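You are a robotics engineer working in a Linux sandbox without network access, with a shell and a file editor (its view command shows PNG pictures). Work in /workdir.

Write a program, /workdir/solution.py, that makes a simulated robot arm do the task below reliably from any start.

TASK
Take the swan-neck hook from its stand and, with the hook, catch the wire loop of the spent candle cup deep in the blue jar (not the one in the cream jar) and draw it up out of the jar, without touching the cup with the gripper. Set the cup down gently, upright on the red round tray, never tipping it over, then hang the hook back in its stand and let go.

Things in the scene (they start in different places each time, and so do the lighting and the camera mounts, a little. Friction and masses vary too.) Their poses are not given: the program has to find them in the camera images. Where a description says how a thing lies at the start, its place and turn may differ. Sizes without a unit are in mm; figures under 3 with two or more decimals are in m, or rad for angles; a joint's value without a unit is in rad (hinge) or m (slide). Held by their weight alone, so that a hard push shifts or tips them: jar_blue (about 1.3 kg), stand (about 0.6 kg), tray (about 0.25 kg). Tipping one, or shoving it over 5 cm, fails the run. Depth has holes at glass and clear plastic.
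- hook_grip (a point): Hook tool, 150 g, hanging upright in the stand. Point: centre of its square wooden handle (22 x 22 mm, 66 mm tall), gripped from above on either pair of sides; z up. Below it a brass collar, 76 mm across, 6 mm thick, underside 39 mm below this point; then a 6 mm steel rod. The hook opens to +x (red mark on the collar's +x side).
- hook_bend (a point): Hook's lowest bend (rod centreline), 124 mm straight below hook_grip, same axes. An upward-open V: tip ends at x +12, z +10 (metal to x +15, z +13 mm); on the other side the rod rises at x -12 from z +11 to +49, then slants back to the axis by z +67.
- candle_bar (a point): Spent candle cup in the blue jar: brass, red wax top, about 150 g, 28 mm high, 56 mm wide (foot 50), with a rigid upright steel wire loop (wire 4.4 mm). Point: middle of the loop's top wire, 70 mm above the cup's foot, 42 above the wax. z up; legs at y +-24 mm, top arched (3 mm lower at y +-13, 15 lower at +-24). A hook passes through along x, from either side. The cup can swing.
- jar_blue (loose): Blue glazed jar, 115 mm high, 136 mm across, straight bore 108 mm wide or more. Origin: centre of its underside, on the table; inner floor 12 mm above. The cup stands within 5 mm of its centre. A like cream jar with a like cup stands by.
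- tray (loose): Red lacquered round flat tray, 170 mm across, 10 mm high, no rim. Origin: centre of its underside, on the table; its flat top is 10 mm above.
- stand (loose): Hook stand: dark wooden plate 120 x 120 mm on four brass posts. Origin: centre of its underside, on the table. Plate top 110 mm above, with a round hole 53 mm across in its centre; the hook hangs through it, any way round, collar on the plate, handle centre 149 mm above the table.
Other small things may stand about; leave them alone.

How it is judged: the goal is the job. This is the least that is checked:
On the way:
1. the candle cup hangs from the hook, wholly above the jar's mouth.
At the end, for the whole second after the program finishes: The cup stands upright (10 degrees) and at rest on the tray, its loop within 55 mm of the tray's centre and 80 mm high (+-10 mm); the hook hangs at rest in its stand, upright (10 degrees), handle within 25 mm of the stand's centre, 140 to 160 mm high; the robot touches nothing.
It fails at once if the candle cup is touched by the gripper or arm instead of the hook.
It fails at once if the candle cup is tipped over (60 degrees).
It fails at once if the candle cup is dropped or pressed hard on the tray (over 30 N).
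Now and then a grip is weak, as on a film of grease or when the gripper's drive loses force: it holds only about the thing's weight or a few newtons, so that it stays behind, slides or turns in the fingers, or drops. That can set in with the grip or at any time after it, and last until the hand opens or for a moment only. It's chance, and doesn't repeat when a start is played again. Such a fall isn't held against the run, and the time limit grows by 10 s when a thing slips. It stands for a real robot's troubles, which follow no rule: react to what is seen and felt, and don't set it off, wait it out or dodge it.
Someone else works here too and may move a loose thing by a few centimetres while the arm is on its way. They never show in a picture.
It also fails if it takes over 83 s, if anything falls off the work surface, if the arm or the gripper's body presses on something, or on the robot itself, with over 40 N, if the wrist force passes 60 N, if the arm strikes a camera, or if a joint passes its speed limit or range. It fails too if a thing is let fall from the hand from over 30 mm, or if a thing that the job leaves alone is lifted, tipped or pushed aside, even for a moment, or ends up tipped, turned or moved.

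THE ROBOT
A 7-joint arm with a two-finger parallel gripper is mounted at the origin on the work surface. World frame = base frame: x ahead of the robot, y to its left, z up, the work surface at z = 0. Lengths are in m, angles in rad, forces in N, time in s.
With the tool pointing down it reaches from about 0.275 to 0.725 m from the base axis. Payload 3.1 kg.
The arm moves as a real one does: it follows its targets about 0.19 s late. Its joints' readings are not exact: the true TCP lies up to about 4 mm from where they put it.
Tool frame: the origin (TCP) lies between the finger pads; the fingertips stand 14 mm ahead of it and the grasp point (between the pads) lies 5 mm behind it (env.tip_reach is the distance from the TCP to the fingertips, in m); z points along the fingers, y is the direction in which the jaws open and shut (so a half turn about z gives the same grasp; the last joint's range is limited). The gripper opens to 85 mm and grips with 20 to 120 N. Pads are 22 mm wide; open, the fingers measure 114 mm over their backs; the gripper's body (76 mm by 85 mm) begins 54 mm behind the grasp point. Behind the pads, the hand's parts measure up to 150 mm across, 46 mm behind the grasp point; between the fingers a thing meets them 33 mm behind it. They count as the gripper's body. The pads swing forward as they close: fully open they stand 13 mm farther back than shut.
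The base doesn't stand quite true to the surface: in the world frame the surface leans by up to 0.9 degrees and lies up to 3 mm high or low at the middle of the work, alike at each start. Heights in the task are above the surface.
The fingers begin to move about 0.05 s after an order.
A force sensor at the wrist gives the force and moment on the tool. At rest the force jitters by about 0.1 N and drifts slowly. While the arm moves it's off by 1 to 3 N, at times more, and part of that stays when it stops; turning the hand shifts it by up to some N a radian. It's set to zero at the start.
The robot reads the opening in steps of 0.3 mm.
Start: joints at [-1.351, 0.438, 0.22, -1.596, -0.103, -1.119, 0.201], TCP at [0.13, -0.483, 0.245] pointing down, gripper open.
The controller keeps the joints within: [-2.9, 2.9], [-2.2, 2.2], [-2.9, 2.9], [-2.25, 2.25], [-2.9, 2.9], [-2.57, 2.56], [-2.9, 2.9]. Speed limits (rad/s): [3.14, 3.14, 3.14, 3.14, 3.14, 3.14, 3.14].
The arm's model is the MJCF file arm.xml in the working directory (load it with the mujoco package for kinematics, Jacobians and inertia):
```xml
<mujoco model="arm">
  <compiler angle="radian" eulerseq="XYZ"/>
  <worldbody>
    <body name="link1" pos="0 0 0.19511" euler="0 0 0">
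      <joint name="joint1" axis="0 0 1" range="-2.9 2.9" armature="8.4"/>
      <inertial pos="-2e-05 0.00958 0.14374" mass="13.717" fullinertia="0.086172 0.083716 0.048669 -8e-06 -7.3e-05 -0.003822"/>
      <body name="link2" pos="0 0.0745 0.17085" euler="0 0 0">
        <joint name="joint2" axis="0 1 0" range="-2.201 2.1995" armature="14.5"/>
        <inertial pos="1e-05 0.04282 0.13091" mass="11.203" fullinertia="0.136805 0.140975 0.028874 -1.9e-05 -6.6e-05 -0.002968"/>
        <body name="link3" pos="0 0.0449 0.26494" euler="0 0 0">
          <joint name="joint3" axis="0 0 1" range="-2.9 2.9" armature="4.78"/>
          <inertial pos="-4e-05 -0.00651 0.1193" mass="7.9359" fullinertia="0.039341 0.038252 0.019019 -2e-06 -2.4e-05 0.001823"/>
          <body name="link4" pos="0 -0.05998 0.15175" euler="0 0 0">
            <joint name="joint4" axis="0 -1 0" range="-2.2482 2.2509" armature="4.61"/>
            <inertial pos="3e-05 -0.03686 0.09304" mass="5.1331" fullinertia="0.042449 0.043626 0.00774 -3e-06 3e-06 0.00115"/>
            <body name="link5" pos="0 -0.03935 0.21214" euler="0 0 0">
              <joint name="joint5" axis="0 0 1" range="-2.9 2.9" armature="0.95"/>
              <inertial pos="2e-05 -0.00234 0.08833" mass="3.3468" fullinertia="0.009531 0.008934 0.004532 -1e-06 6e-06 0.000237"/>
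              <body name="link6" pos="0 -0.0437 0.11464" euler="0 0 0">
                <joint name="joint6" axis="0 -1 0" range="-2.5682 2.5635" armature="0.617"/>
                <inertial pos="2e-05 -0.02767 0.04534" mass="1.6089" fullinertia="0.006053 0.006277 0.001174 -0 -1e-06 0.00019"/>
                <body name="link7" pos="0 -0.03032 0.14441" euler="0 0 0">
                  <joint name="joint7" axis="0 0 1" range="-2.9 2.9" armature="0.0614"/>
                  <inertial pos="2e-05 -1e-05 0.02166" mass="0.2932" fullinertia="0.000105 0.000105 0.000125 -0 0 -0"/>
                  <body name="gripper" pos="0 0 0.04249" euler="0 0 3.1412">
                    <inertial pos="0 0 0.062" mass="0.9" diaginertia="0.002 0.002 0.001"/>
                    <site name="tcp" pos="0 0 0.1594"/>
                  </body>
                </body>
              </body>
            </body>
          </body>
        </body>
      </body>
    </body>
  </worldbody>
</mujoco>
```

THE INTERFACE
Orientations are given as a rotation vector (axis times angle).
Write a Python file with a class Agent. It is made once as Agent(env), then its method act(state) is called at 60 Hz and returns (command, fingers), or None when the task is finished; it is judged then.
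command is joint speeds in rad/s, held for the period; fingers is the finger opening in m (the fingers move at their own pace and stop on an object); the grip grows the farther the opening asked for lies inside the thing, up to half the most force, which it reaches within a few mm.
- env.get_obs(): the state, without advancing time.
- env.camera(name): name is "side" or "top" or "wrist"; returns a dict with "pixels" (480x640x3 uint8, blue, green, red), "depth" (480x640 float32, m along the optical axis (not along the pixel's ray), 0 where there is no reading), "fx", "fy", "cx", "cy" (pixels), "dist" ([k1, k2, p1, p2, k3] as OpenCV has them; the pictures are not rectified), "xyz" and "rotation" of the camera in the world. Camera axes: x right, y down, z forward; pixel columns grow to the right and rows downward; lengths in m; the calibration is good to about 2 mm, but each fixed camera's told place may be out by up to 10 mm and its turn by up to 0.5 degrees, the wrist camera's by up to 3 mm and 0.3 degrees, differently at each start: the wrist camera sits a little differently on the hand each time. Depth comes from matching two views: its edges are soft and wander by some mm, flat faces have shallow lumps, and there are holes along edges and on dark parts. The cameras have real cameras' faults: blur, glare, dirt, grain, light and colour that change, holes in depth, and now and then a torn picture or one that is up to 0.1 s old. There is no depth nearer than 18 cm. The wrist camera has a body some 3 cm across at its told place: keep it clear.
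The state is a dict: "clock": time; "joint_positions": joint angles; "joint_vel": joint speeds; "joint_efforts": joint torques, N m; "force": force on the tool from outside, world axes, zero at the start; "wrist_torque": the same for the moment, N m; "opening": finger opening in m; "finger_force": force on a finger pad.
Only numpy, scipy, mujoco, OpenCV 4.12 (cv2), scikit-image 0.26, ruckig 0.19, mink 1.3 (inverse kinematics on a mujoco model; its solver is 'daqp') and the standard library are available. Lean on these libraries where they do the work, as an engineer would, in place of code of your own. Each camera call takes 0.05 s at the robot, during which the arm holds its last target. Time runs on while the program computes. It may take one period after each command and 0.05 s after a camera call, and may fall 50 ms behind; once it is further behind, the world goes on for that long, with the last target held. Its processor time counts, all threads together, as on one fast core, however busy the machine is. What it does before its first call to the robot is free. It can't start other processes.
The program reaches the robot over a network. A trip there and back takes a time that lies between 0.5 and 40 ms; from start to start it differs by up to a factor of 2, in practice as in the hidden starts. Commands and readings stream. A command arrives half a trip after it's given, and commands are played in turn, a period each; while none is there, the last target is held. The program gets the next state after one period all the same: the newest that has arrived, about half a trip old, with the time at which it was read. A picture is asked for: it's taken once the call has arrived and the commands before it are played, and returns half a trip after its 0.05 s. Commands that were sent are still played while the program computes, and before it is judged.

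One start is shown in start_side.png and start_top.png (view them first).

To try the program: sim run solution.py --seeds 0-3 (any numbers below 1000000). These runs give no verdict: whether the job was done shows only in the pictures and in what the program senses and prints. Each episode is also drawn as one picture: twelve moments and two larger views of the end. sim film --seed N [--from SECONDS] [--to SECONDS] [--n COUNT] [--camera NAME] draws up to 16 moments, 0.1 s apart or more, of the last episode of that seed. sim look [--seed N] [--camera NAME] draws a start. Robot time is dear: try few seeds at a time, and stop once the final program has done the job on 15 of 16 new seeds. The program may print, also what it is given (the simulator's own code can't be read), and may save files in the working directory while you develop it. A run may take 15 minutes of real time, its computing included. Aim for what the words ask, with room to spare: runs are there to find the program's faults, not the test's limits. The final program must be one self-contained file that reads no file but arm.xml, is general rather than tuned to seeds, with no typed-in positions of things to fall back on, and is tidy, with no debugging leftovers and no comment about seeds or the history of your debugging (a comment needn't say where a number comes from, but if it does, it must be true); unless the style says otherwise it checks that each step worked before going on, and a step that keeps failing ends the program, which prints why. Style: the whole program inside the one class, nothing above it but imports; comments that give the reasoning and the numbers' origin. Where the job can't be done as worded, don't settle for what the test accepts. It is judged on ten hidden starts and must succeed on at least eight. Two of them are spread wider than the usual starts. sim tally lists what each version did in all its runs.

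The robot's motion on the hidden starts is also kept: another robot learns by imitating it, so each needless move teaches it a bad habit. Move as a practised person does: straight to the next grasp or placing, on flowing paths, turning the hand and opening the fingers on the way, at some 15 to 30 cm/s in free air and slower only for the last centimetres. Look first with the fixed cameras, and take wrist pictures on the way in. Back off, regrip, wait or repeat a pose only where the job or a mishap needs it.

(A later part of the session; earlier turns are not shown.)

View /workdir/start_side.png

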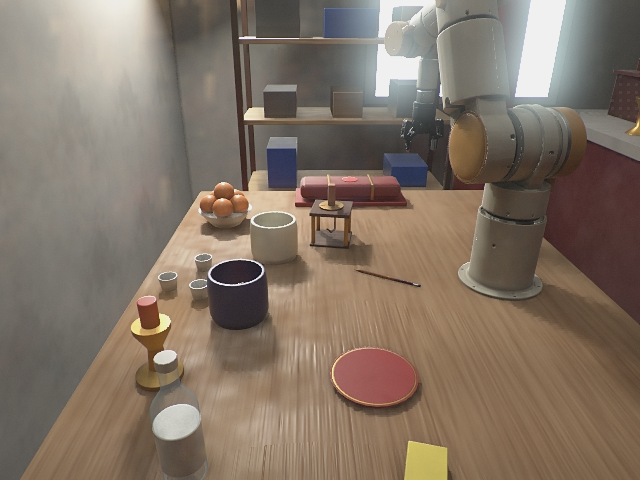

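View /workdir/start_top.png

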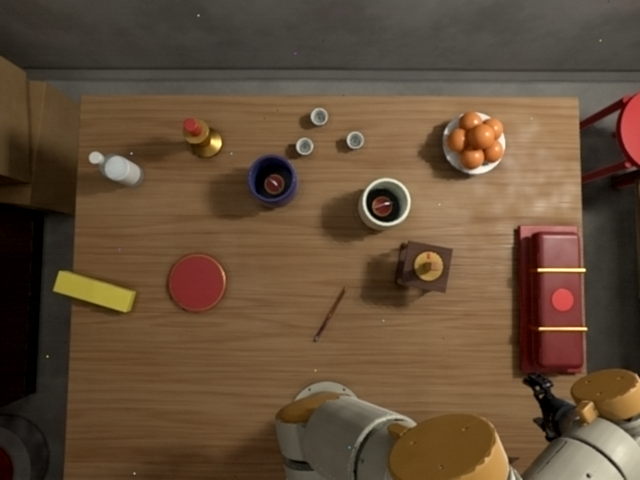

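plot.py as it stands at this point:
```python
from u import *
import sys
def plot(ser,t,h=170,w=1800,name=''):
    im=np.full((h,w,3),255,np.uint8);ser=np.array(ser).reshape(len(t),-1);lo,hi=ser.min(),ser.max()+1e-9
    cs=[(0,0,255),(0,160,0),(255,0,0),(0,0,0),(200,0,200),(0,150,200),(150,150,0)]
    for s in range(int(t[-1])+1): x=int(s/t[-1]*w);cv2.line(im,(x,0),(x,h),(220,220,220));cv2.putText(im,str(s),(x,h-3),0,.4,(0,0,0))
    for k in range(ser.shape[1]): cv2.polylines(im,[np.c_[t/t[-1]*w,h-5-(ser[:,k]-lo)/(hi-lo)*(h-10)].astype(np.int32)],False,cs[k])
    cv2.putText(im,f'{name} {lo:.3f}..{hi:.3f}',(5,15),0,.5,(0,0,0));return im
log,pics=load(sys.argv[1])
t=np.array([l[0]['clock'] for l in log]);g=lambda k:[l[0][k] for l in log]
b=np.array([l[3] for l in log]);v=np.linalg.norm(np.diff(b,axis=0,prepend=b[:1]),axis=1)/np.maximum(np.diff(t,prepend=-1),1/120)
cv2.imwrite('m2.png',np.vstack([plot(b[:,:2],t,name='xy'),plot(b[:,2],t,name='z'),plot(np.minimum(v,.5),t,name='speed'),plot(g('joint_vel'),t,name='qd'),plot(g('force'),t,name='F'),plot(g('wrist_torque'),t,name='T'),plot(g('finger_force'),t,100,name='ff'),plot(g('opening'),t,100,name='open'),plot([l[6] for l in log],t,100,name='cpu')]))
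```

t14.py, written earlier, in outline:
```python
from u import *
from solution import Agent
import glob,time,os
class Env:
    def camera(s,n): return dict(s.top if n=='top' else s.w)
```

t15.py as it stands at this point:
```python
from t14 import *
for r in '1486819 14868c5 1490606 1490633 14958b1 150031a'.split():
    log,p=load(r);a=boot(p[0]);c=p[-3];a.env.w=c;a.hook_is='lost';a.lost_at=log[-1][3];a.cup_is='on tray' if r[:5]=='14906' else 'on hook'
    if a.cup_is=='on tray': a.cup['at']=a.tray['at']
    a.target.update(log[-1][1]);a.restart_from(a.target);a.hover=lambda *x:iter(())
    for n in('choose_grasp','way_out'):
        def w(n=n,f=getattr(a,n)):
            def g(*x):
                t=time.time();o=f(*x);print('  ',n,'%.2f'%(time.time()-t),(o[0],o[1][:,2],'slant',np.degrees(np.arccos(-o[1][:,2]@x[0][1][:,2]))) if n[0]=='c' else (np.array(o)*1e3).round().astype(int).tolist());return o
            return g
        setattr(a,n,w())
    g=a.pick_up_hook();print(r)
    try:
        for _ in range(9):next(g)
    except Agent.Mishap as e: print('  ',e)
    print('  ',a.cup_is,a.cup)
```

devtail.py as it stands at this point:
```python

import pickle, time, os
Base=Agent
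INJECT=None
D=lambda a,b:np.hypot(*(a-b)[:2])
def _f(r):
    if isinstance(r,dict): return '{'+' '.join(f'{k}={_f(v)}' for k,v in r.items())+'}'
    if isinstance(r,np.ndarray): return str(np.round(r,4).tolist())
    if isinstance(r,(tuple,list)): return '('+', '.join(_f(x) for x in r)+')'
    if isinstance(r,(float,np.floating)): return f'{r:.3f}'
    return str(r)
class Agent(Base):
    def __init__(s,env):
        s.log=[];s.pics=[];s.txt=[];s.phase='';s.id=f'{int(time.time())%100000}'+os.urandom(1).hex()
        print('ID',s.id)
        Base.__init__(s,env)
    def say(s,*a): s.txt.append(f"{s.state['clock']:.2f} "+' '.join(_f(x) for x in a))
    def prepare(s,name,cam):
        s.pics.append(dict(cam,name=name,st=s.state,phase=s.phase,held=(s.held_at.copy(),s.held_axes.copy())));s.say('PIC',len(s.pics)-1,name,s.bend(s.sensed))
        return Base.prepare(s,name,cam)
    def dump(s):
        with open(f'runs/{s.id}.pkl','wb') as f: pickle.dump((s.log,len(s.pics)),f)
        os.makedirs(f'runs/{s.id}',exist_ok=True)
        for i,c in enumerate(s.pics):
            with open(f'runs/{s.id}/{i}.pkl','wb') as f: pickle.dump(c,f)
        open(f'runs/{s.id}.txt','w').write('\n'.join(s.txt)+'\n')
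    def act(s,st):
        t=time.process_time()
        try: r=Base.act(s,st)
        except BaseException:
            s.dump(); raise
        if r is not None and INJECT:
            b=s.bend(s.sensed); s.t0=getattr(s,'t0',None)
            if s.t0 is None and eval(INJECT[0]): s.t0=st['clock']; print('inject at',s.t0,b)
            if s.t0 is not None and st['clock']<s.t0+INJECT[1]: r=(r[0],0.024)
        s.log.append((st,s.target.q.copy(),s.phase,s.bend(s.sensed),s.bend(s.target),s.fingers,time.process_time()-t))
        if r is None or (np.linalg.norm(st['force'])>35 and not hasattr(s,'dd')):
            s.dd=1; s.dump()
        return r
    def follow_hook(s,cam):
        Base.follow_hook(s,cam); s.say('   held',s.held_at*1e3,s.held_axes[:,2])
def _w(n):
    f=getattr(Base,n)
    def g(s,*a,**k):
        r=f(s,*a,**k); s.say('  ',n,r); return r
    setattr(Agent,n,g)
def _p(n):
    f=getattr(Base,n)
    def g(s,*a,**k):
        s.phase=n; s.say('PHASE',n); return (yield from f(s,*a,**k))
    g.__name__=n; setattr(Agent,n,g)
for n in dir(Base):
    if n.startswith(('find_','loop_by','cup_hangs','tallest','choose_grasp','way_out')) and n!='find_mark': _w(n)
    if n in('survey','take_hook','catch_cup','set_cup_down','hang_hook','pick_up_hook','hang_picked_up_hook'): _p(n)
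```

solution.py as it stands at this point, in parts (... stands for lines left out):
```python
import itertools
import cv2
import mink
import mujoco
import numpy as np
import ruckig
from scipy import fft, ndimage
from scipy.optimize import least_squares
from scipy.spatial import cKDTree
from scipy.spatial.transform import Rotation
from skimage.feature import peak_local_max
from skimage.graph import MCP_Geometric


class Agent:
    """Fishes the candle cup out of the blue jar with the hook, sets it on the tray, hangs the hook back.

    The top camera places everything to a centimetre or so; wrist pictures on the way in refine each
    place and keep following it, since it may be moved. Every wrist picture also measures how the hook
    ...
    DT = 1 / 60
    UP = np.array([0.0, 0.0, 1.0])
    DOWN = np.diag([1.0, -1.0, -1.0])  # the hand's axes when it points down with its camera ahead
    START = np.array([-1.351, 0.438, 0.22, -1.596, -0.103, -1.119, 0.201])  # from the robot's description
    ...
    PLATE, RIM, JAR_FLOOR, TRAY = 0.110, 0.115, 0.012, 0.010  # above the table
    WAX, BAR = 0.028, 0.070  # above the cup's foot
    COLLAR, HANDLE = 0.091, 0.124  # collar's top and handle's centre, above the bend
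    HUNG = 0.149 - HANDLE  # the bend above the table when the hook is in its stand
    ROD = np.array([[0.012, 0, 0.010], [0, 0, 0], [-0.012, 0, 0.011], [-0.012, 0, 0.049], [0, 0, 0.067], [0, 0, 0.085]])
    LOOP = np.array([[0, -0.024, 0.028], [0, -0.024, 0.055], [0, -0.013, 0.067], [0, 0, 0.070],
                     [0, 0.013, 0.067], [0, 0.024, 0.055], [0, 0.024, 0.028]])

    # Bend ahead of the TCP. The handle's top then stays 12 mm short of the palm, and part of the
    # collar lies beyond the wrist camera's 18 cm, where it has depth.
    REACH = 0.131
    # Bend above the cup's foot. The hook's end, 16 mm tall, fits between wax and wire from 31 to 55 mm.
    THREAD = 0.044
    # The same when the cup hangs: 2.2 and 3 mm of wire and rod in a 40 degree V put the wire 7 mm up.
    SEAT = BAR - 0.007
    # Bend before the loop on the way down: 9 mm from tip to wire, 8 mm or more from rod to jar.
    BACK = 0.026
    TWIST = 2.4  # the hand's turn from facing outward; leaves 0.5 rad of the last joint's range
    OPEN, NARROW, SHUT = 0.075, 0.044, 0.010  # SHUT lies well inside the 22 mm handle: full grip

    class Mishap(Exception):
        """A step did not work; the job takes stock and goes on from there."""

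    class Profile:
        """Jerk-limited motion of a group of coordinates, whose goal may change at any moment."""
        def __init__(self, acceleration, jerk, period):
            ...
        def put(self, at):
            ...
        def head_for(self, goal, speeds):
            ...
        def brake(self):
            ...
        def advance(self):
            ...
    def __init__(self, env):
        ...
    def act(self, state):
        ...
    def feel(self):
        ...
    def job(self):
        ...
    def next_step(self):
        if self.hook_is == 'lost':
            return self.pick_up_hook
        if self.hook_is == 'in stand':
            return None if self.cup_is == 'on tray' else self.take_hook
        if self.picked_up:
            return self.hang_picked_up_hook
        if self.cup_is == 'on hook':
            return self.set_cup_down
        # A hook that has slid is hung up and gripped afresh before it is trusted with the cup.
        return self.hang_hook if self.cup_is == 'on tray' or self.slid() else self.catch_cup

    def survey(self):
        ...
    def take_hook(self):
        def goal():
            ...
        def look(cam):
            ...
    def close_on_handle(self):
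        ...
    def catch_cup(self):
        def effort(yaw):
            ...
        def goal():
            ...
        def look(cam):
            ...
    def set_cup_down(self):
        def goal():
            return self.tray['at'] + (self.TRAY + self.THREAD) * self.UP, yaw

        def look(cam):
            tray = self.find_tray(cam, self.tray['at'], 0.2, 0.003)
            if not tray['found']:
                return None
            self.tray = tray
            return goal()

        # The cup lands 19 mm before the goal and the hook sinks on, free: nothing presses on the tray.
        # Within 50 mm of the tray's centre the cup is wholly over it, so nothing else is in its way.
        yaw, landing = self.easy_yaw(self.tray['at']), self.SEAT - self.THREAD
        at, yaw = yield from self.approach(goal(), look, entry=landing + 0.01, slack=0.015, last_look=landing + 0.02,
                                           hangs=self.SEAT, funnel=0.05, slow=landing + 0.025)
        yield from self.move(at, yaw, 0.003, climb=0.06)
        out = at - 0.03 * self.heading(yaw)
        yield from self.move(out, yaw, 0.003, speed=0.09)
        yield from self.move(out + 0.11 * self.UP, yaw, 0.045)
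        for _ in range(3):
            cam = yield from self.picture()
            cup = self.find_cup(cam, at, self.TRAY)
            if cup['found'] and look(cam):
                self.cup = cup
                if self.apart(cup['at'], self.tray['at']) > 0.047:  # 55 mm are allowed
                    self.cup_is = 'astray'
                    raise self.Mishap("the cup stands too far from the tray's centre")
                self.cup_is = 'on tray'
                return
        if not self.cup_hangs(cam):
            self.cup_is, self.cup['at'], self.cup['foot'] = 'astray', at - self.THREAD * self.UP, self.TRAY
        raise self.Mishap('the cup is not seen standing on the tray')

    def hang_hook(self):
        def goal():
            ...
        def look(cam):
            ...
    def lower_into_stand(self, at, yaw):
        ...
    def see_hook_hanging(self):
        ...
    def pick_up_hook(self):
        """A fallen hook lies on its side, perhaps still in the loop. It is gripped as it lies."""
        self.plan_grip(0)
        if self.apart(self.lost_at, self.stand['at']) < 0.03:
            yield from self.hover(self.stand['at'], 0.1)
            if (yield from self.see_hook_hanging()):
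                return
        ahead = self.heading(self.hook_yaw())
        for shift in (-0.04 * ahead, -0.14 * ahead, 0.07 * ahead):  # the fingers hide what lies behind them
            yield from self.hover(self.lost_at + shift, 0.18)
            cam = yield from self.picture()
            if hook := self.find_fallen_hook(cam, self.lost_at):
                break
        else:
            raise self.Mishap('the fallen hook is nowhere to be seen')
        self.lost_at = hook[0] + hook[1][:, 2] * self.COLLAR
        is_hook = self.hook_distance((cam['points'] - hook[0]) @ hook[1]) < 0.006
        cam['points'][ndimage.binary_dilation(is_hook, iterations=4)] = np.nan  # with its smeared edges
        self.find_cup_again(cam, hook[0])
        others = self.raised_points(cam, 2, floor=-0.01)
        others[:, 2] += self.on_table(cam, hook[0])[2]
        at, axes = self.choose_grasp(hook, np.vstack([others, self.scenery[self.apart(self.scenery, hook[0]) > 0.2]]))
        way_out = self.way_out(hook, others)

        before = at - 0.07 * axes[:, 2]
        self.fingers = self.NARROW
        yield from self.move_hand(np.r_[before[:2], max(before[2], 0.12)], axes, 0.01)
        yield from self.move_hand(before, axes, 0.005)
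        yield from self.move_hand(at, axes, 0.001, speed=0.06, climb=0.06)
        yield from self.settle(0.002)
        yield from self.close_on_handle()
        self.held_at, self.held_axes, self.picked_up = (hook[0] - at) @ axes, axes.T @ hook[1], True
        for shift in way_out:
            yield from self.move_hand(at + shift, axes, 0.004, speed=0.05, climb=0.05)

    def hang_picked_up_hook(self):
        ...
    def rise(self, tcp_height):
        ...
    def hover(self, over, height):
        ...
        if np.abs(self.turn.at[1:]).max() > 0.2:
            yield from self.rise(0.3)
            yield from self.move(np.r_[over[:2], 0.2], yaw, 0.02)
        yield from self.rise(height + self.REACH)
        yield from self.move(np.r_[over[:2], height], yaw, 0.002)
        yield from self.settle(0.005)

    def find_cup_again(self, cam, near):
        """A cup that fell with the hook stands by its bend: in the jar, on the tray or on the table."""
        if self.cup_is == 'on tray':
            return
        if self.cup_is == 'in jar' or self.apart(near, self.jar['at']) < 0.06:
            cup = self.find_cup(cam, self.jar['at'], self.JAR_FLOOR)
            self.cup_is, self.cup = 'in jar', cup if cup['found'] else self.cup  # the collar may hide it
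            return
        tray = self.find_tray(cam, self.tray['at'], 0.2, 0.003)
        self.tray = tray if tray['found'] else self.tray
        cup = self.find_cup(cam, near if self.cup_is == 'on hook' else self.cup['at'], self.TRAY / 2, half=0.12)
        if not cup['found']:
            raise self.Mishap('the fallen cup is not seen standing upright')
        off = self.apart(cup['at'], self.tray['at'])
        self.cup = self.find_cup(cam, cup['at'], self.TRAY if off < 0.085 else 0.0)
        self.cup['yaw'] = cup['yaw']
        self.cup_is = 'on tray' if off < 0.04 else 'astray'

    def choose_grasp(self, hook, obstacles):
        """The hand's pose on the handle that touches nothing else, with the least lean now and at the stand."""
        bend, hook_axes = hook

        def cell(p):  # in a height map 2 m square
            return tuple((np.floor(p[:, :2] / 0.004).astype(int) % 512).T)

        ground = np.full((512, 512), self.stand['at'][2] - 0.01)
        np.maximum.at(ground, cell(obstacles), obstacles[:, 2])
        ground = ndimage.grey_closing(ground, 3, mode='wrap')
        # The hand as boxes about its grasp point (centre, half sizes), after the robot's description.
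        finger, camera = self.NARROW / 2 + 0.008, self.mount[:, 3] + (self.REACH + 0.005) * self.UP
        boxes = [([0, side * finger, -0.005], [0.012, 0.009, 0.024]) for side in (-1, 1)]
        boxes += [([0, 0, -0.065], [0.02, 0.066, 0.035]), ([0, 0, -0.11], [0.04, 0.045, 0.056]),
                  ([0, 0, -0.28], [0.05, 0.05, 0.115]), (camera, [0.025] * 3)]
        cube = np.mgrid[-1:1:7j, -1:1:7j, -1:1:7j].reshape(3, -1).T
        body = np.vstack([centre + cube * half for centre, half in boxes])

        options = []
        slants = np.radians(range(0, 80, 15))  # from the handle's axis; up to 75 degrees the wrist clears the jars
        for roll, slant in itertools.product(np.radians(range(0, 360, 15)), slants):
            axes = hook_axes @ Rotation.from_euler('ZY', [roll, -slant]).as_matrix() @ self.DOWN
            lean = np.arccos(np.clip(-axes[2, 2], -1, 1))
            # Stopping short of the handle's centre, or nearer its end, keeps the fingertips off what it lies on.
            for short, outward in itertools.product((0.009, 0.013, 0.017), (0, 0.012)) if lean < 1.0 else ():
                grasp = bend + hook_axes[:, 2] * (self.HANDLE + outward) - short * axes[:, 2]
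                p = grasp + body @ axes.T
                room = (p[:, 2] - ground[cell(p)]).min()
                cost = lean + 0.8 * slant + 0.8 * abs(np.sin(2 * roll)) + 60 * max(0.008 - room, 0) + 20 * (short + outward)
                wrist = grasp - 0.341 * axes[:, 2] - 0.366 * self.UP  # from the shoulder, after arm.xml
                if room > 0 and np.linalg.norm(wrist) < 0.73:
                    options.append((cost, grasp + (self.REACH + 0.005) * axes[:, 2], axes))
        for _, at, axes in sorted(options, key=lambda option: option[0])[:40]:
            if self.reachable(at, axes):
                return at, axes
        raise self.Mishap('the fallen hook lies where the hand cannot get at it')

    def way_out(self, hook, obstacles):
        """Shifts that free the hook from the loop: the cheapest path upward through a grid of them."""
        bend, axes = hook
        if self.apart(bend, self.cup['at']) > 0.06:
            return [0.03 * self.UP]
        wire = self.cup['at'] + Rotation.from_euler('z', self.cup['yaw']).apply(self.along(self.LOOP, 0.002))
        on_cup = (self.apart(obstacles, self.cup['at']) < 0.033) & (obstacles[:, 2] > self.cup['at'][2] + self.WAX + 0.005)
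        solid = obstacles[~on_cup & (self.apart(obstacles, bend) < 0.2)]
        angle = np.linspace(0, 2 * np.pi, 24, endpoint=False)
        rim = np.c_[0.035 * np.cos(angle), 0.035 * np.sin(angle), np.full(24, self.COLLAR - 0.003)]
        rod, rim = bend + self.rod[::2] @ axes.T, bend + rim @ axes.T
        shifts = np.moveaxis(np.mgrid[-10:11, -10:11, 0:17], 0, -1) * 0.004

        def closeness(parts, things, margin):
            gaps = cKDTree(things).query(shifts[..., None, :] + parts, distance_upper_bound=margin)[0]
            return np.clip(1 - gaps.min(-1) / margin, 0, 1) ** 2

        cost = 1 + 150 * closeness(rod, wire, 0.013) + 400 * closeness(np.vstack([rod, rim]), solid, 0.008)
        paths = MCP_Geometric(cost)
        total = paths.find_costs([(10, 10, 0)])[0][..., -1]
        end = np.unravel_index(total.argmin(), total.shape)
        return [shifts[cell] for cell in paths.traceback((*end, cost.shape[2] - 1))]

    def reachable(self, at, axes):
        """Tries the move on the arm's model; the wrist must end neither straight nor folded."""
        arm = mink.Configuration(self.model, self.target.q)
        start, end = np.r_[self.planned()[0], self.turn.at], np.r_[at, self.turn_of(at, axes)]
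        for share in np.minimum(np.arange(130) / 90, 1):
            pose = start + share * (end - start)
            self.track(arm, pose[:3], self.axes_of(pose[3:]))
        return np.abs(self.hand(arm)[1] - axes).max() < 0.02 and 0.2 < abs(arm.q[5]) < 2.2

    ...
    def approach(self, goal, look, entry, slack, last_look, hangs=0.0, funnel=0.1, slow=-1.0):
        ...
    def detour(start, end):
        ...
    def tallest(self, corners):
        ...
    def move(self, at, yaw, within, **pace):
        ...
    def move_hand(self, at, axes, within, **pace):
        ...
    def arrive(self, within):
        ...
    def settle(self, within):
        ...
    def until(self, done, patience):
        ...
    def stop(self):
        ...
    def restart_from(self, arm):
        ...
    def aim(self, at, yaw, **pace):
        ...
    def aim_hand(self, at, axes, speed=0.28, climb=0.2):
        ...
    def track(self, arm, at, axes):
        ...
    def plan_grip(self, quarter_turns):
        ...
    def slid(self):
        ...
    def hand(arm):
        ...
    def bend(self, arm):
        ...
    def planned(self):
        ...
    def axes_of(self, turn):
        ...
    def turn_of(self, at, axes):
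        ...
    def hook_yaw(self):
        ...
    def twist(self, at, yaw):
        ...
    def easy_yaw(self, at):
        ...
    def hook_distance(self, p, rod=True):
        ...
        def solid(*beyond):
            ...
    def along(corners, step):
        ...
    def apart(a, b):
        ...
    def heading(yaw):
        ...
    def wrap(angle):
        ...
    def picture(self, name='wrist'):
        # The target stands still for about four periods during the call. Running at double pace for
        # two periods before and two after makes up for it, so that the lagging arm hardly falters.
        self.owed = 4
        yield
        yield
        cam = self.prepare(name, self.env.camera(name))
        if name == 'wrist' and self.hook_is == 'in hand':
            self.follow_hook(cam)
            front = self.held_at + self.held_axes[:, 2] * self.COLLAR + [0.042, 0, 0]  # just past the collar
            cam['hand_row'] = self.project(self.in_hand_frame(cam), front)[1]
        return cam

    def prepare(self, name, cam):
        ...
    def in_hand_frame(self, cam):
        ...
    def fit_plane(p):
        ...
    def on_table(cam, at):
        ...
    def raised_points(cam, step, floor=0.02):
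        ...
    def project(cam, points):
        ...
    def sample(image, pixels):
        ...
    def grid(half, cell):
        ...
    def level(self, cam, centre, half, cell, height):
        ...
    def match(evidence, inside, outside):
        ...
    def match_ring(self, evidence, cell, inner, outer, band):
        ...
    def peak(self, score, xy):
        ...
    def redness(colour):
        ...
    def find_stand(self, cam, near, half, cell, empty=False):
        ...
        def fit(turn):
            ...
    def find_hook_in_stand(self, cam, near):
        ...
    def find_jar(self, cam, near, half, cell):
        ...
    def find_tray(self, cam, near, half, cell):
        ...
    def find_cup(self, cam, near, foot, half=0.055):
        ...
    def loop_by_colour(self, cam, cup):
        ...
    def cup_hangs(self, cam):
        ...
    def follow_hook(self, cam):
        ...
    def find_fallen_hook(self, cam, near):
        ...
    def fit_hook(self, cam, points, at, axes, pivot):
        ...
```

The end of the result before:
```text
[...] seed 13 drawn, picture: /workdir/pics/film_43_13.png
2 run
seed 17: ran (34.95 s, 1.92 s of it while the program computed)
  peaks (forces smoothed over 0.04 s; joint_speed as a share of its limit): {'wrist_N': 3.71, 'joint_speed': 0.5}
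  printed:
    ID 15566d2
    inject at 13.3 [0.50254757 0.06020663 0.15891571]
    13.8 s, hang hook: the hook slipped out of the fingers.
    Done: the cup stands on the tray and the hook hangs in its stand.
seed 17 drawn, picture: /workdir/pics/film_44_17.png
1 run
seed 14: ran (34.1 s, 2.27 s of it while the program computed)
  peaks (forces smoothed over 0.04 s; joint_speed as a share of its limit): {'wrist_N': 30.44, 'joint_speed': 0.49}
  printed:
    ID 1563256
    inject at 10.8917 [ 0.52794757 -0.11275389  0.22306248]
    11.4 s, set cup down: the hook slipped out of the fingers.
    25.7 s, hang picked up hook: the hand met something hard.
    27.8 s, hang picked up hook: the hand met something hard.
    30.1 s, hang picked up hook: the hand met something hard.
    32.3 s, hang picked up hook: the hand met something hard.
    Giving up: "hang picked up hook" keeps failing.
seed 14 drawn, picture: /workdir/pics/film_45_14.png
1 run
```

```bash
cd /workdir; sed -n '/PHASE pick_up/,$p' runs/1563256.txt | cut -c1-260|head -30; sed -n '/PHASE pick_up/,$p' runs/1548875.txt | cut -c1-260 | head; sed -n '/PHASE pick_up/,/PHASE take/p' runs/15488d6.txt | cut -c1-260; sim film --seed 14 --from 14 --to 27 --n 16 --camera top; python plot.py 1563256
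```

View /workdir/pics/film_45_14.png

View /workdir/pics/film_43_13.png

View /workdir/pics/film_43_12.png

```text
11.89 PHASE pick_up_hook
13.04 PIC 14 wrist [0.5012, -0.2479, 0.1806]
13.04    find_fallen_hook ([0.5305, -0.2257, 0.0596], [[0.983, -0.1809, -0.0317], [-0.0748, -0.2366, -0.9687], [0.1678, 0.9546, -0.2461]])
13.04    find_tray {at=[0.553, -0.39, 0.0006] score=1.312 found=True}
13.04    find_cup {at=[0.538, -0.2132, 0.0067] foot=0.005 score=1.429 yaw=2.910 found=True}
13.04    find_cup {at=[0.5375, -0.2127, 0.0017] foot=0.000 score=1.447 yaw=2.893 found=True}
13.04    find_cup_again None
13.04    choose_grasp ([0.5484, -0.2888, -0.0731], [[0.0162, -0.983, 0.183], [-0.8745, 0.0748, 0.4793], [-0.4848, -0.1678, -0.8584]])
13.04    way_out ([0.0, 0.0, 0.0], [-0.004, -0.004, 0.004], [-0.008, -0.008, 0.008], [-0.008, -0.008, 0.012], [-0.008, -0.008, 0.016], [-0.008, -0.008, 0.02], [-0.008, -0.008, 0.024], [-0.008, -0.008, 0.028], [-0.008, -0.008, 0.032], [-0.008, -0.008, 0.036], [
20.57 PHASE hang_picked_up_hook
21.66 PIC 15 top [0.5218, -0.2348, 0.2723]
21.66    find_stand {at=[0.5675, 0.427, 0.0142] score=1.282 found=True}
26.17 PHASE hang_picked_up_hook
26.20 PIC 16 top [0.576, 0.4284, 0.1531]
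26.20    find_stand {at=[0.5635, 0.431, 0.0145] score=0.524 found=False}
28.27 PHASE hang_picked_up_hook
28.56 PIC 17 top [0.5745, 0.4299, 0.142]
28.56    find_stand {at=[0.5655, 0.431, 0.0147] score=0.531 found=False}
30.52 PHASE hang_picked_up_hook
30.81 PIC 18 top [0.5745, 0.4298, 0.1418]
30.81    find_stand {at=[0.5755, 0.461, 0.015] score=0.496 found=False}
10.47 PHASE pick_up_hook
11.41 PIC 12 wrist [0.6297, -0.0426, 0.1817]
11.41    find_fallen_hook ([0.6075, -0.0558, 0.0183], [[0.4302, 0.6454, 0.6312], [-0.8948, 0.3971, 0.204], [-0.119, -0.6526, 0.7483]])
11.41    find_cup {at=[0.6536, -0.0612, 0.0159] foot=0.012 score=0.603 yaw=2.803 found=False}
11.41    find_cup_again None
13.30 PHASE pick_up_hook
13.83 PIC 13 wrist [0.6293, -0.0221, 0.1804]
13.83    find_fallen_hook ([0.608, -0.0572, 0.0184], [[0.4823, 0.6084, 0.6303], [-0.8594, 0.4681, 0.2059], [-0.1698, -0.6409, 0.7486]])
13.83    find_cup {at=[0.6533, -0.0611, 0.016] foot=0.012 score=0.545 yaw=0.000 found=False}
13.83    find_cup_again None
8.08 PHASE pick_up_hook
8.83 PIC 13 wrist [0.6115, 0.0881, 0.1829]
8.83    find_fallen_hook ([0.5995, 0.1121, 0.0177], [[0.6396, -0.5086, 0.5764], [0.7564, 0.5502, -0.3538], [-0.1372, 0.6622, 0.7366]])
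8.83    find_cup {at=[0.6447, 0.1067, 0.0146] foot=0.012 score=0.602 yaw=-2.907 found=False}
8.83    find_cup_again None
8.83    choose_grasp ([0.6836, 0.1637, 0.0394], [[0.8598, 0.5086, 0.0447], [0.2847, -0.5502, 0.785], [0.4238, -0.6622, -0.6179]])
8.83    way_out ([0.0, 0.0, 0.0], [-0.004, 0.0, 0.0], [-0.004, 0.0, 0.004], [-0.004, 0.0, 0.008], [-0.004, 0.0, 0.012], [0.0, -0.004, 0.016], [0.0, 0.0, 0.02], [0.004, 0.0, 0.024], [0.004, 0.0, 0.028], [0.004, 0.0, 0.032], [0.004, 0.0, 0.036], [0.004, 0.0, 0.0
15.95 PHASE pick_up_hook
18.87 PIC 14 wrist [0.6133, 0.0657, 0.1834]
18.87    find_fallen_hook ([0.5965, 0.1334, 0.018], [[0.6569, -0.4806, 0.581], [0.7356, 0.5775, -0.3541], [-0.1654, 0.66, 0.7328]])
18.87    find_cup {at=[0.6294, 0.1039, 0.0145] foot=0.012 score=0.446 yaw=0.000 found=False}
18.87    find_cup_again None
18.87    choose_grasp ([0.6821, 0.18, 0.0396], [[0.8753, 0.4806, 0.0536], [0.2698, -0.5775, 0.7705], [0.4013, -0.66, -0.6351]])
18.87    way_out ([0.0, 0.0, 0.03])
25.52 PHASE hang_picked_up_hook
26.36 PIC 15 top [0.596, 0.1329, 0.1474]
26.36    find_stand {at=[0.3835, -0.2855, -0.0032] score=1.063 found=True}
32.00 PHASE pick_up_hook
34.78 PIC 16 wrist [0.388, -0.2885, 0.1039]
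34.78    find_hook_in_stand {at=[0.382, -0.2995, -0.0006] yaw=-2.182 score=1.556 found=True level=True marked=True}
34.78 PHASE take_hook
picture: /workdir/pics/part_1_14.png
```

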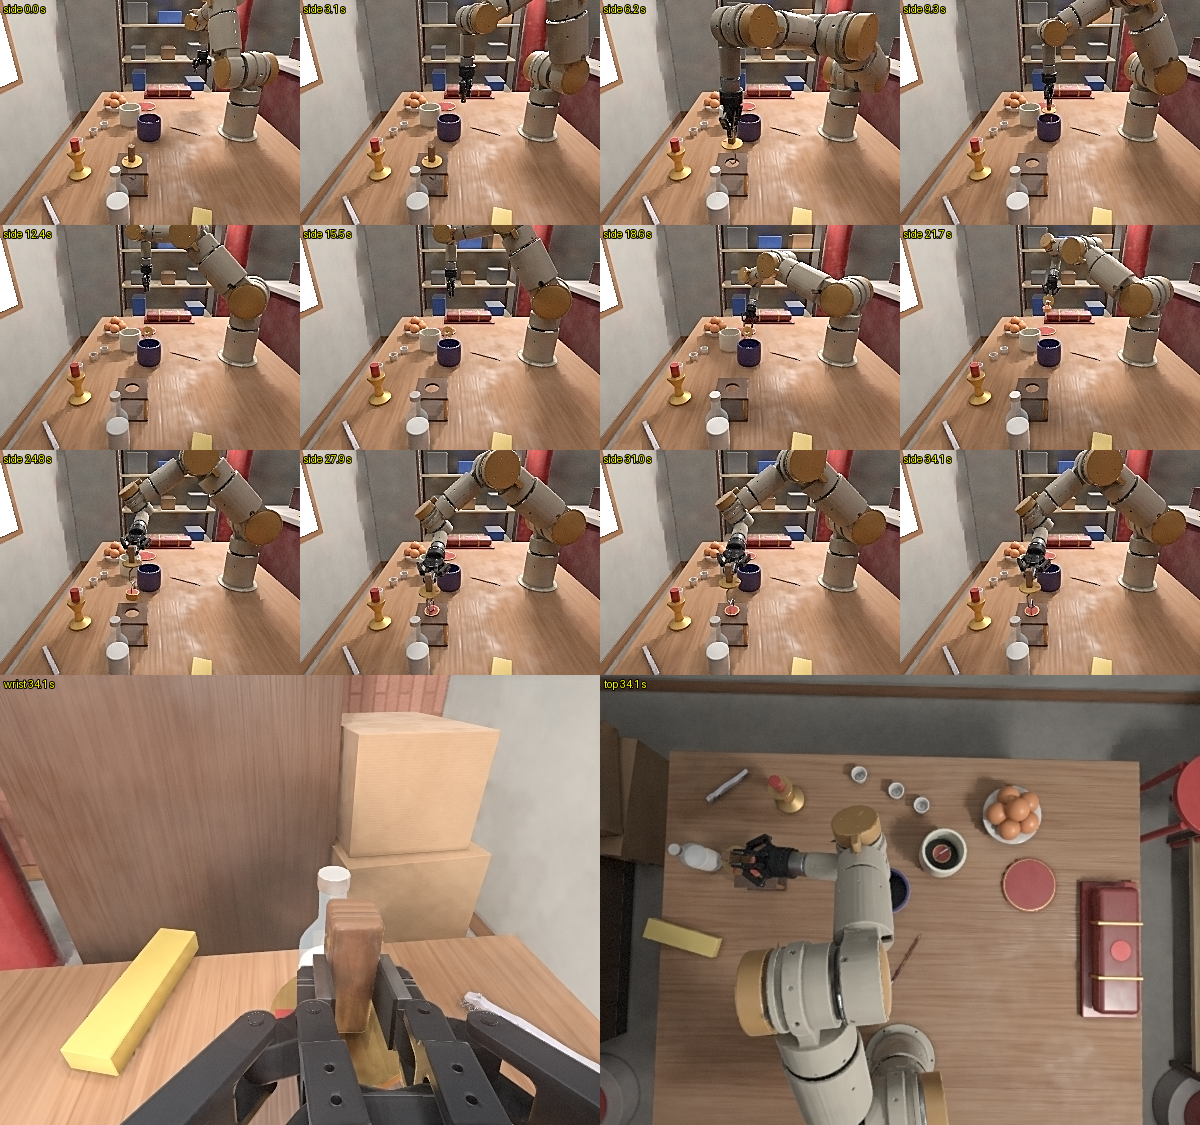

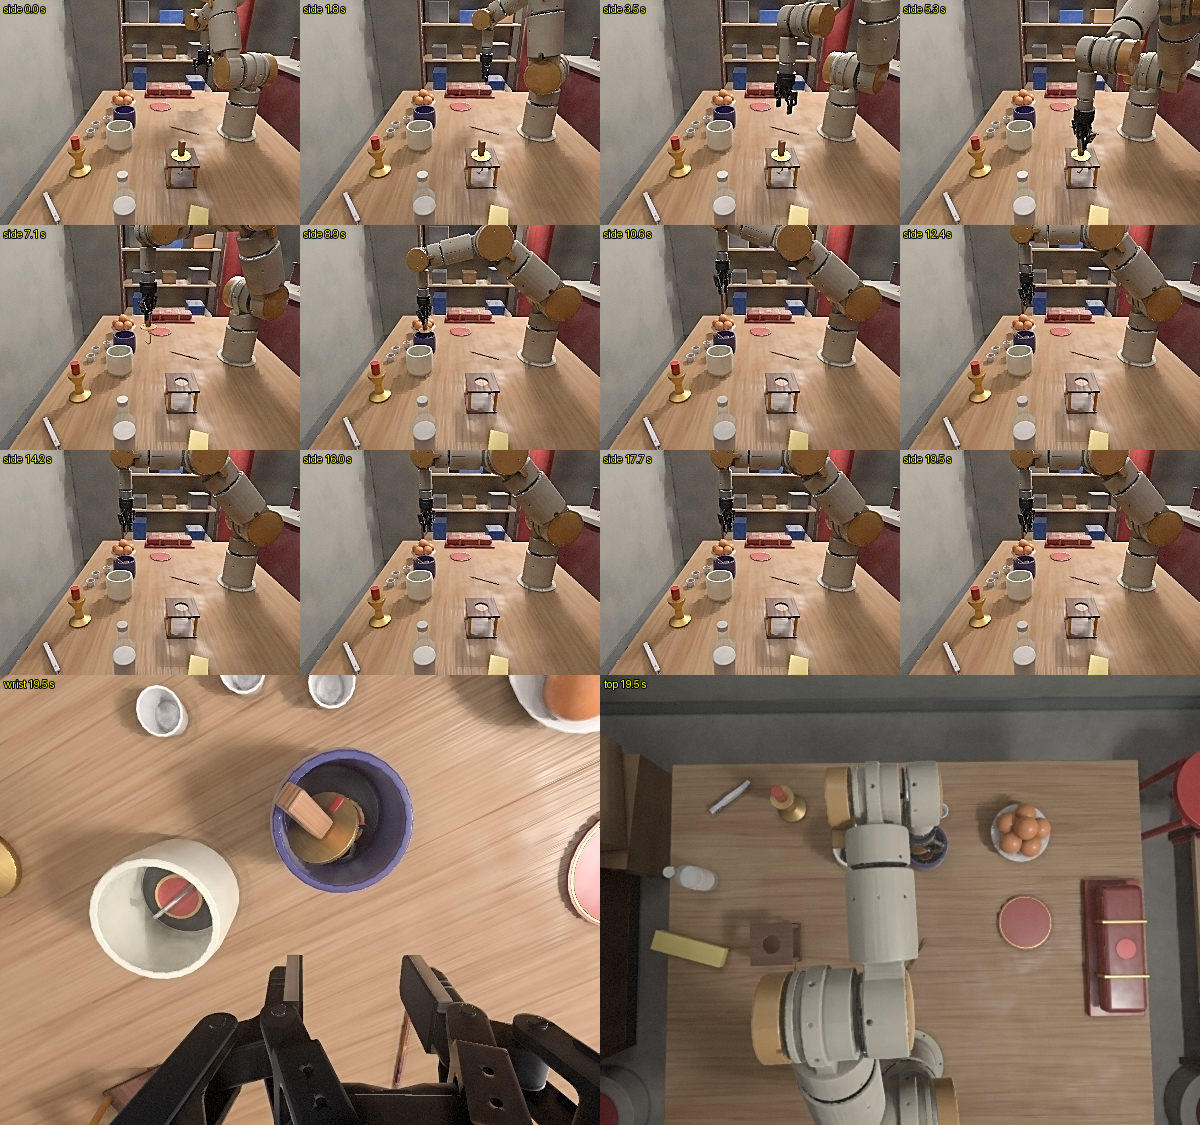

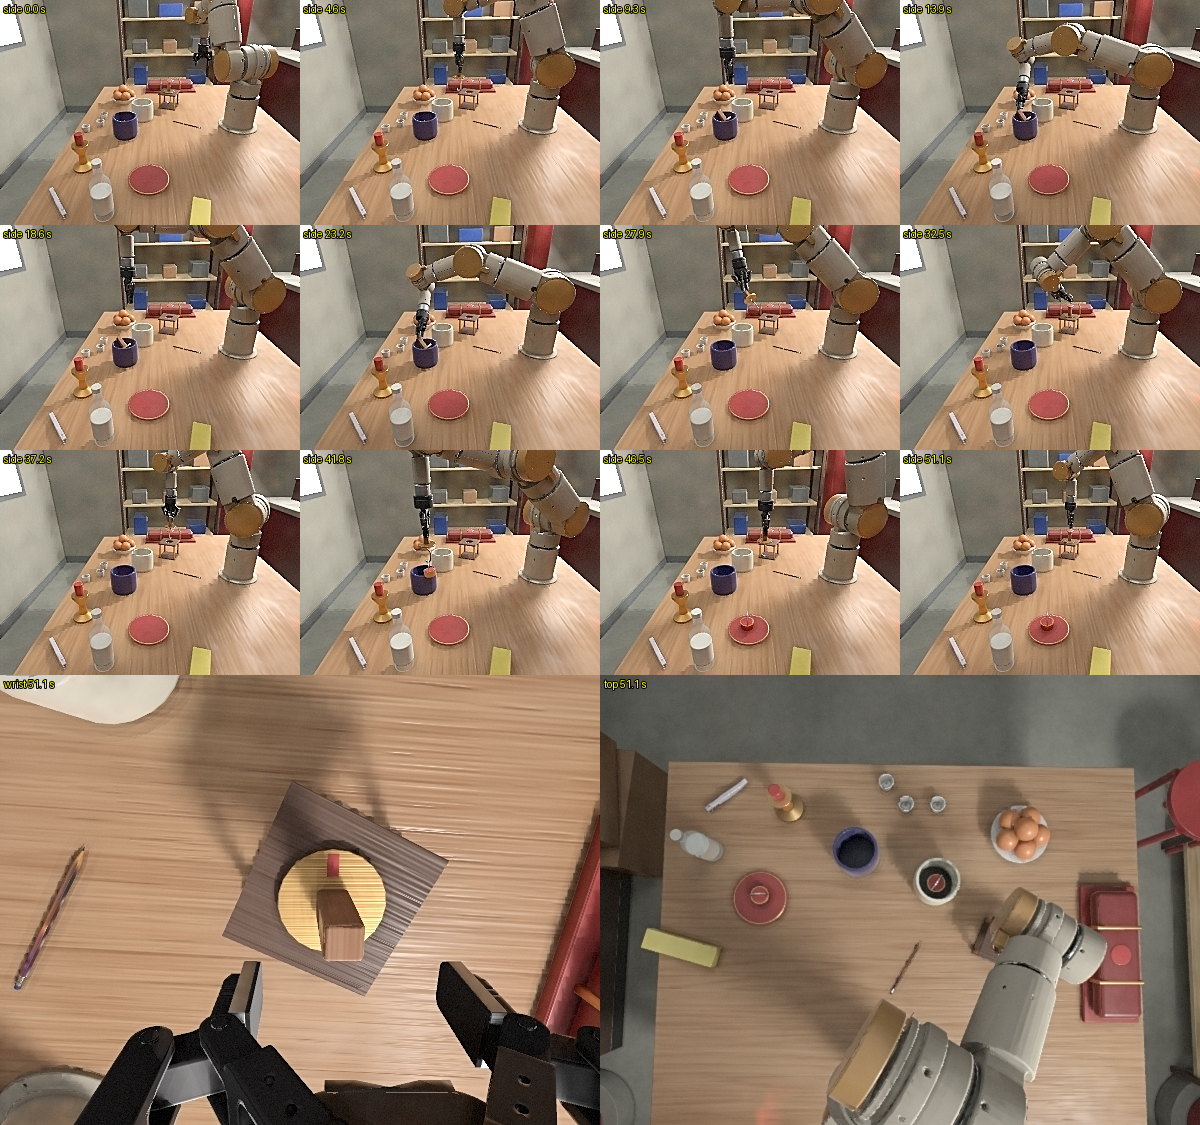

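```bash
cd /workdir; python - <<'E'
s=open('solution.py').read()
def rep(a,b):
    global s
    assert s.count(a)==1,a
    s=s.replace(a,b)
def cut(a,b,new=''):
    global s
    i=s.index(a);j=s.index(b,i);s=s[:i]+new+s[j:]
rep("from skimage.graph import MCP_Geometric\n","")
cut("    LOOP = ","\n    # Bend ahead")
cut("    def way_out(","    def reachable(")
cut("        self.lost_at = hook[0] + hook[1]","    def rise(",'''        bend, hook_axes = hook
        self.lost_at = bend + hook_axes[:, 2] * self.COLLAR
        if self.cup_is == 'on hook':  # it fell too, and stands by the bend
            self.cup_is = 'in jar' if self.apart(bend, self.jar['at']) < 0.06 else 'unseen'
            self.cup['at'] = self.cup['at'] if self.cup_is == 'in jar' else bend
        is_hook = self.hook_distance((cam['points'] - bend) @ hook_axes) < 0.006
        cam['points'][ndimage.binary_dilation(is_hook, iterations=4)] = np.nan  # with its smeared edges
        others = self.raised_points(cam, 2, floor=-0.01) + self.on_table(cam, bend) * self.UP
        at, axes, self.grip_axes = self.choose_grasp(hook, np.vstack([others, self.scenery[self.apart(self.scenery, bend) > 0.2]]))

        before = at - 0.07 * axes[:, 2]
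        self.fingers = self.NARROW
        yield from self.move_hand(np.r_[before[:2], max(before[2], 0.12)], axes, 0.01)
        yield from self.move_hand(before, axes, 0.005)
        yield from self.move_hand(at, axes, 0.001, speed=0.05, climb=0.05)
        yield from self.settle(0.002)
        yield from self.close_on_handle()
        self.held_at, self.held_axes, self.picked_up = (bend - at) @ axes, held_axes, True
        yield from self.move_hand(at + 0.08 * self.UP, axes, 0.02, climb=0.06)  # slowly: the cup may come along

    def hang_picked_up_hook(self):
        """Hangs the hook with the hand leaning as its grip demands; then it can be taken properly.

        The wrist camera now looks past the work, so the fixed cameras do the checking.
        """
        yield from self.rise(0.34)
        cam = yield from self.picture('top')
        stand = self.find_stand(cam, self.stand['at'], 0.15, 0.004)
        tray = self.find_tray(cam, self.tray['at'], 0.2, 0.004)
        for known, seen in (self.stand, stand), (self.tray, tray):
            if seen['score'] > 1.0 and self.apart(seen['at'], known['at']) > 0.022:  # more than that camera's error
                known['at'][:2] = seen['at'][:2]
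        here = self.bend(self.target)
        yield from self.move(np.r_[here[:2], 0.22], self.leaning_yaw(here), 0.005, speed=0.15)
        yield from self.settle(0.005)
        p = (yield from self.picture('side'))['points'] - self.bend(self.sensed)
        # A hanging cup covers 150 pixels of that picture or more, even from the table's far end.
        if np.count_nonzero((np.hypot(p[..., 0], p[..., 1]) < 0.05) & (np.abs(p[..., 2] + 0.05) < 0.03)) > 60:
            at, self.cup_is = self.tray['at'] + (self.TRAY + self.THREAD) * self.UP, 'on hook'
            yaw = self.leaning_yaw(at)
            yield from self.move(np.r_[at[:2], 0.22], yaw, 0.02)
            yield from self.move(at, yaw, 0.05)
            yield from self.unhook(at, yaw)
            self.cup_is, self.cup['at'] = 'unseen', at
        at = self.stand['at'] + self.HUNG * self.UP
        yaw = self.leaning_yaw(at)
        yield from self.rise(0.31)
        yield from self.move(at + 0.15 * self.UP, yaw, 0.005)
        yield from self.move(at + 0.1 * self.UP, yaw, 0.005)
        yield from self.move(at + 0.06 * self.UP, yaw, 0.005, climb=0.04)  # unseen, so feel the way in
        yield from self.lower_into_stand(at + 0.004 * self.UP, yaw)
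        self.hook_is, self.lost_at = 'lost', at  # until it has been seen there
        place, axes = self.planned()
        yield from self.move_hand(place - 0.06 * axes[:, 2], axes, 0.01, speed=0.1)

    def leaning_yaw(self, at):
        """The hook's yaw that puts the wrist, 346 mm behind the TCP, toward the table's middle and in easy reach."""
        radius, offset = np.hypot(*at[:2]), 0.346 * np.hypot(*self.held_axes[:2, 2]) + 1e-6
        swing = np.arccos(np.clip((radius ** 2 + offset ** 2 - 0.55 ** 2) / (2 * radius * offset), 0, 0.7))
        return np.copysign(swing, at[1]) - self.twist(at, 0)

    def look_for_cup(self):
        """After a mishap the cup may stand on the tray or on the table."""
        yield from self.hover(self.cup['at'] - 0.03 * self.heading(self.hook_yaw()), 0.15)
        cam = yield from self.picture()
        tray = self.find_tray(cam, self.tray['at'], 0.2, 0.003)
        self.tray = tray if tray['found'] else self.tray
        cup = self.find_cup(cam, self.cup['at'], self.TRAY / 2, half=0.13)
        if not cup['found']:
            raise self.Mishap('the cup is not seen standing upright')
        off = self.apart(cup['at'], self.tray['at'])
        self.cup = self.find_cup(cam, cup['at'], self.TRAY if off < 0.085 else 0.0)
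        self.cup_is = 'on tray' if off < self.CENTRED else 'astray'

''')
rep("at, axes, self.grip_axes = self.choose_grasp(hook, np.vstack([others, self.scenery[self.apart(self.scenery, bend) > 0.2]]))","farther = self.scenery[self.apart(self.scenery, bend) > 0.2]\n        at, axes, held_axes = self.choose_grasp(bend, hook_axes, np.vstack([others, farther]))")
cut("    def find_cup_again(","    def choose_grasp(")
rep("def choose_grasp(self, hook, obstacles):","def choose_grasp(self, bend, hook_axes, obstacles):")
rep("        bend, hook_axes = hook\n\n        def cell","        def cell")
rep("""        finger, camera = self.NARROW / 2 + 0.008, self.mount[:, 3] + (self.REACH + 0.005) * self.UP
        boxes = [([0, side * finger, -0.005], [0.012, 0.009, 0.024]) for side in (-1, 1)]
""","""        camera = self.mount[:, 3] + (self.REACH + 0.005) * self.UP
        boxes = [([0, side * 0.024, -0.005], [0.012, 0.012, 0.024]) for side in (-1, 1)]  # with the way they close
""")
rep("(0.009, 0.013, 0.017), (0, 0.012))","(0.009, 0.013, 0.017), (0, 0.012, 0.02))")
rep("""                    options.append((cost, grasp + (self.REACH + 0.005) * axes[:, 2], axes))
        for _, at, axes in sorted(options, key=lambda option: option[0])[:40]:
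            if self.reachable(at, axes):
                return at, axes
""","""                    options.append((cost, grasp + (self.REACH + 0.005) * axes[:, 2], axes, roll, slant))
        for _, at, axes, roll, slant in sorted(options, key=lambda option: option[0])[:40]:
            if self.reachable(at, axes):
                square = np.round(roll / (np.pi / 2)) * np.pi / 2  # the pads roll the handle onto its sides
                return at, axes, (Rotation.from_euler('ZY', [square, -slant]).as_matrix() @ self.DOWN).T
""")
rep("0.075, 0.044, 0.010","0.075, 0.040, 0.010")
rep('''            return None if self.cup_is == 'on tray' else self.take_hook
''','''            return {'on tray': None, 'unseen': self.look_for_cup}.get(self.cup_is, self.take_hook)
''')
rep("if self.cup_is == 'on tray' or self.slid()","if self.cup_is in ('on tray', 'unseen') or self.slid()")
rep('''        yield from self.move(at, yaw, 0.003, climb=0.06)
        out = at - 0.03 * self.heading(yaw)
        yield from self.move(out, yaw, 0.003, speed=0.09)
        yield from self.move(out + 0.11 * self.UP, yaw, 0.045)
''','''        yield from self.unhook(at, yaw)
''')
rep('''> 0.047:  # 55 mm are allowed''','''> self.CENTRED:''')
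rep("    TWIST =","    CENTRED = 0.048  # the cup from the tray's centre: 55 mm are allowed, less room for error\n    TWIST =")
rep('''            self.cup_is, self.cup['at'], self.cup['foot'] = 'astray', at - self.THREAD * self.UP, self.TRAY
        raise self.Mishap('the cup is not seen standing on the tray')
''','''            self.cup_is, self.cup['at'] = 'unseen', at
        raise self.Mishap('the cup is not seen standing on the tray')

    def unhook(self, at, yaw):
        """Sinks the last bit, draws back until the tip is 13 mm clear of the wire, and rises."""
        yield from self.move(at, yaw, 0.003, climb=0.06)
        out = at - 0.03 * self.heading(yaw)
        yield from self.move(out, yaw, 0.003, speed=0.09)
        yield from self.move(out + 0.11 * self.UP, yaw, 0.045)
''')
rep("        if name == 'wrist' and self.hook_is == 'in hand':","        if name == 'wrist' and self.hook_is == 'in hand':")
open('solution.py','w').write(s)
E
sed -i "s/,'way_out')/)/; s/'hang_picked_up_hook')/'hang_picked_up_hook','look_for_cup')/" devtail.py
cat > t15.py <<'E'
from t14 import *
import sys
for r,i in [(r,-3) for r in '1486819 14868c5 1490606 1490633 14958b1 150031a'.split()]+[('1548875',12),('15488d6',13),('15488d6',14)]:
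    log,p=load(r);a=boot(p[0]);c=p[i];a.env.w=c;a.hook_is='lost';l=[l for l in log if l[0]['clock']>=c['st']['clock']][0];a.lost_at=l[3]
    a.target.update(l[1]);a.restart_from(a.target);a.hover=lambda *x:iter(())
    def g(*x,f=a.choose_grasp):
        t=time.time();o=f(*x);print('  %.2f'%(time.time()-t),'grasp in hook',(o[0]-.136*o[1][:,2]-x[0])@x[1],o[1][:,2],'slant',np.degrees(np.arccos(-o[1][:,2]@x[1][:,2])).round(),np.abs(o[2]-o[1].T@x[1]).max());return o
    a.choose_grasp=g
    gen=a.pick_up_hook();print(r)
    try:
        for _ in range(9):next(gen)
    except Agent.Mishap as e: print('  ',e)
E
python t15.py
```

```text
1486819
  0.08 grasp in hook [-0.     -0.0147  0.1445] [ 0.0362  0.1429 -0.9891] slant 60.0 2.220446049250313e-16
14868c5
  0.10 grasp in hook [ 0.0075 -0.002   0.1285] [-0.081  -0.0339 -0.9961] slant 60.0 0.2588190451025209
1490606
  0.06 grasp in hook [ 0.     -0.0126  0.1274] [-0.0141  0.5988 -0.8008] slant 75.0 4.440892098500626e-16
1490633
   the fallen hook lies where the hand cannot get at it
14958b1
  0.07 grasp in hook [-0.0043  0.0159  0.1284] [ 0.106   0.4723 -0.875 ] slant 75.0 0.2588190451025206
150031a
  0.05 grasp in hook [ 0.0087 -0.      0.1263] [ 0.6045  0.032  -0.796 ] slant 75.0 8.881784197001252e-16
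0.0 s, survey: the top camera does not show the stand.
1548875
Traceback (most recent call last):
  File "/workdir/t15.py", line 11, in <module>
    for _ in range(9):next(gen)
                      ~~~~^^^^^
  File "/workdir/solution.py", line 385, in pick_up_hook
    farther = self.scenery[self.apart(self.scenery, bend) > 0.2]
              ^^^^^^^^^^^^
AttributeError: 'Agent' object has no attribute 'scenery'
```

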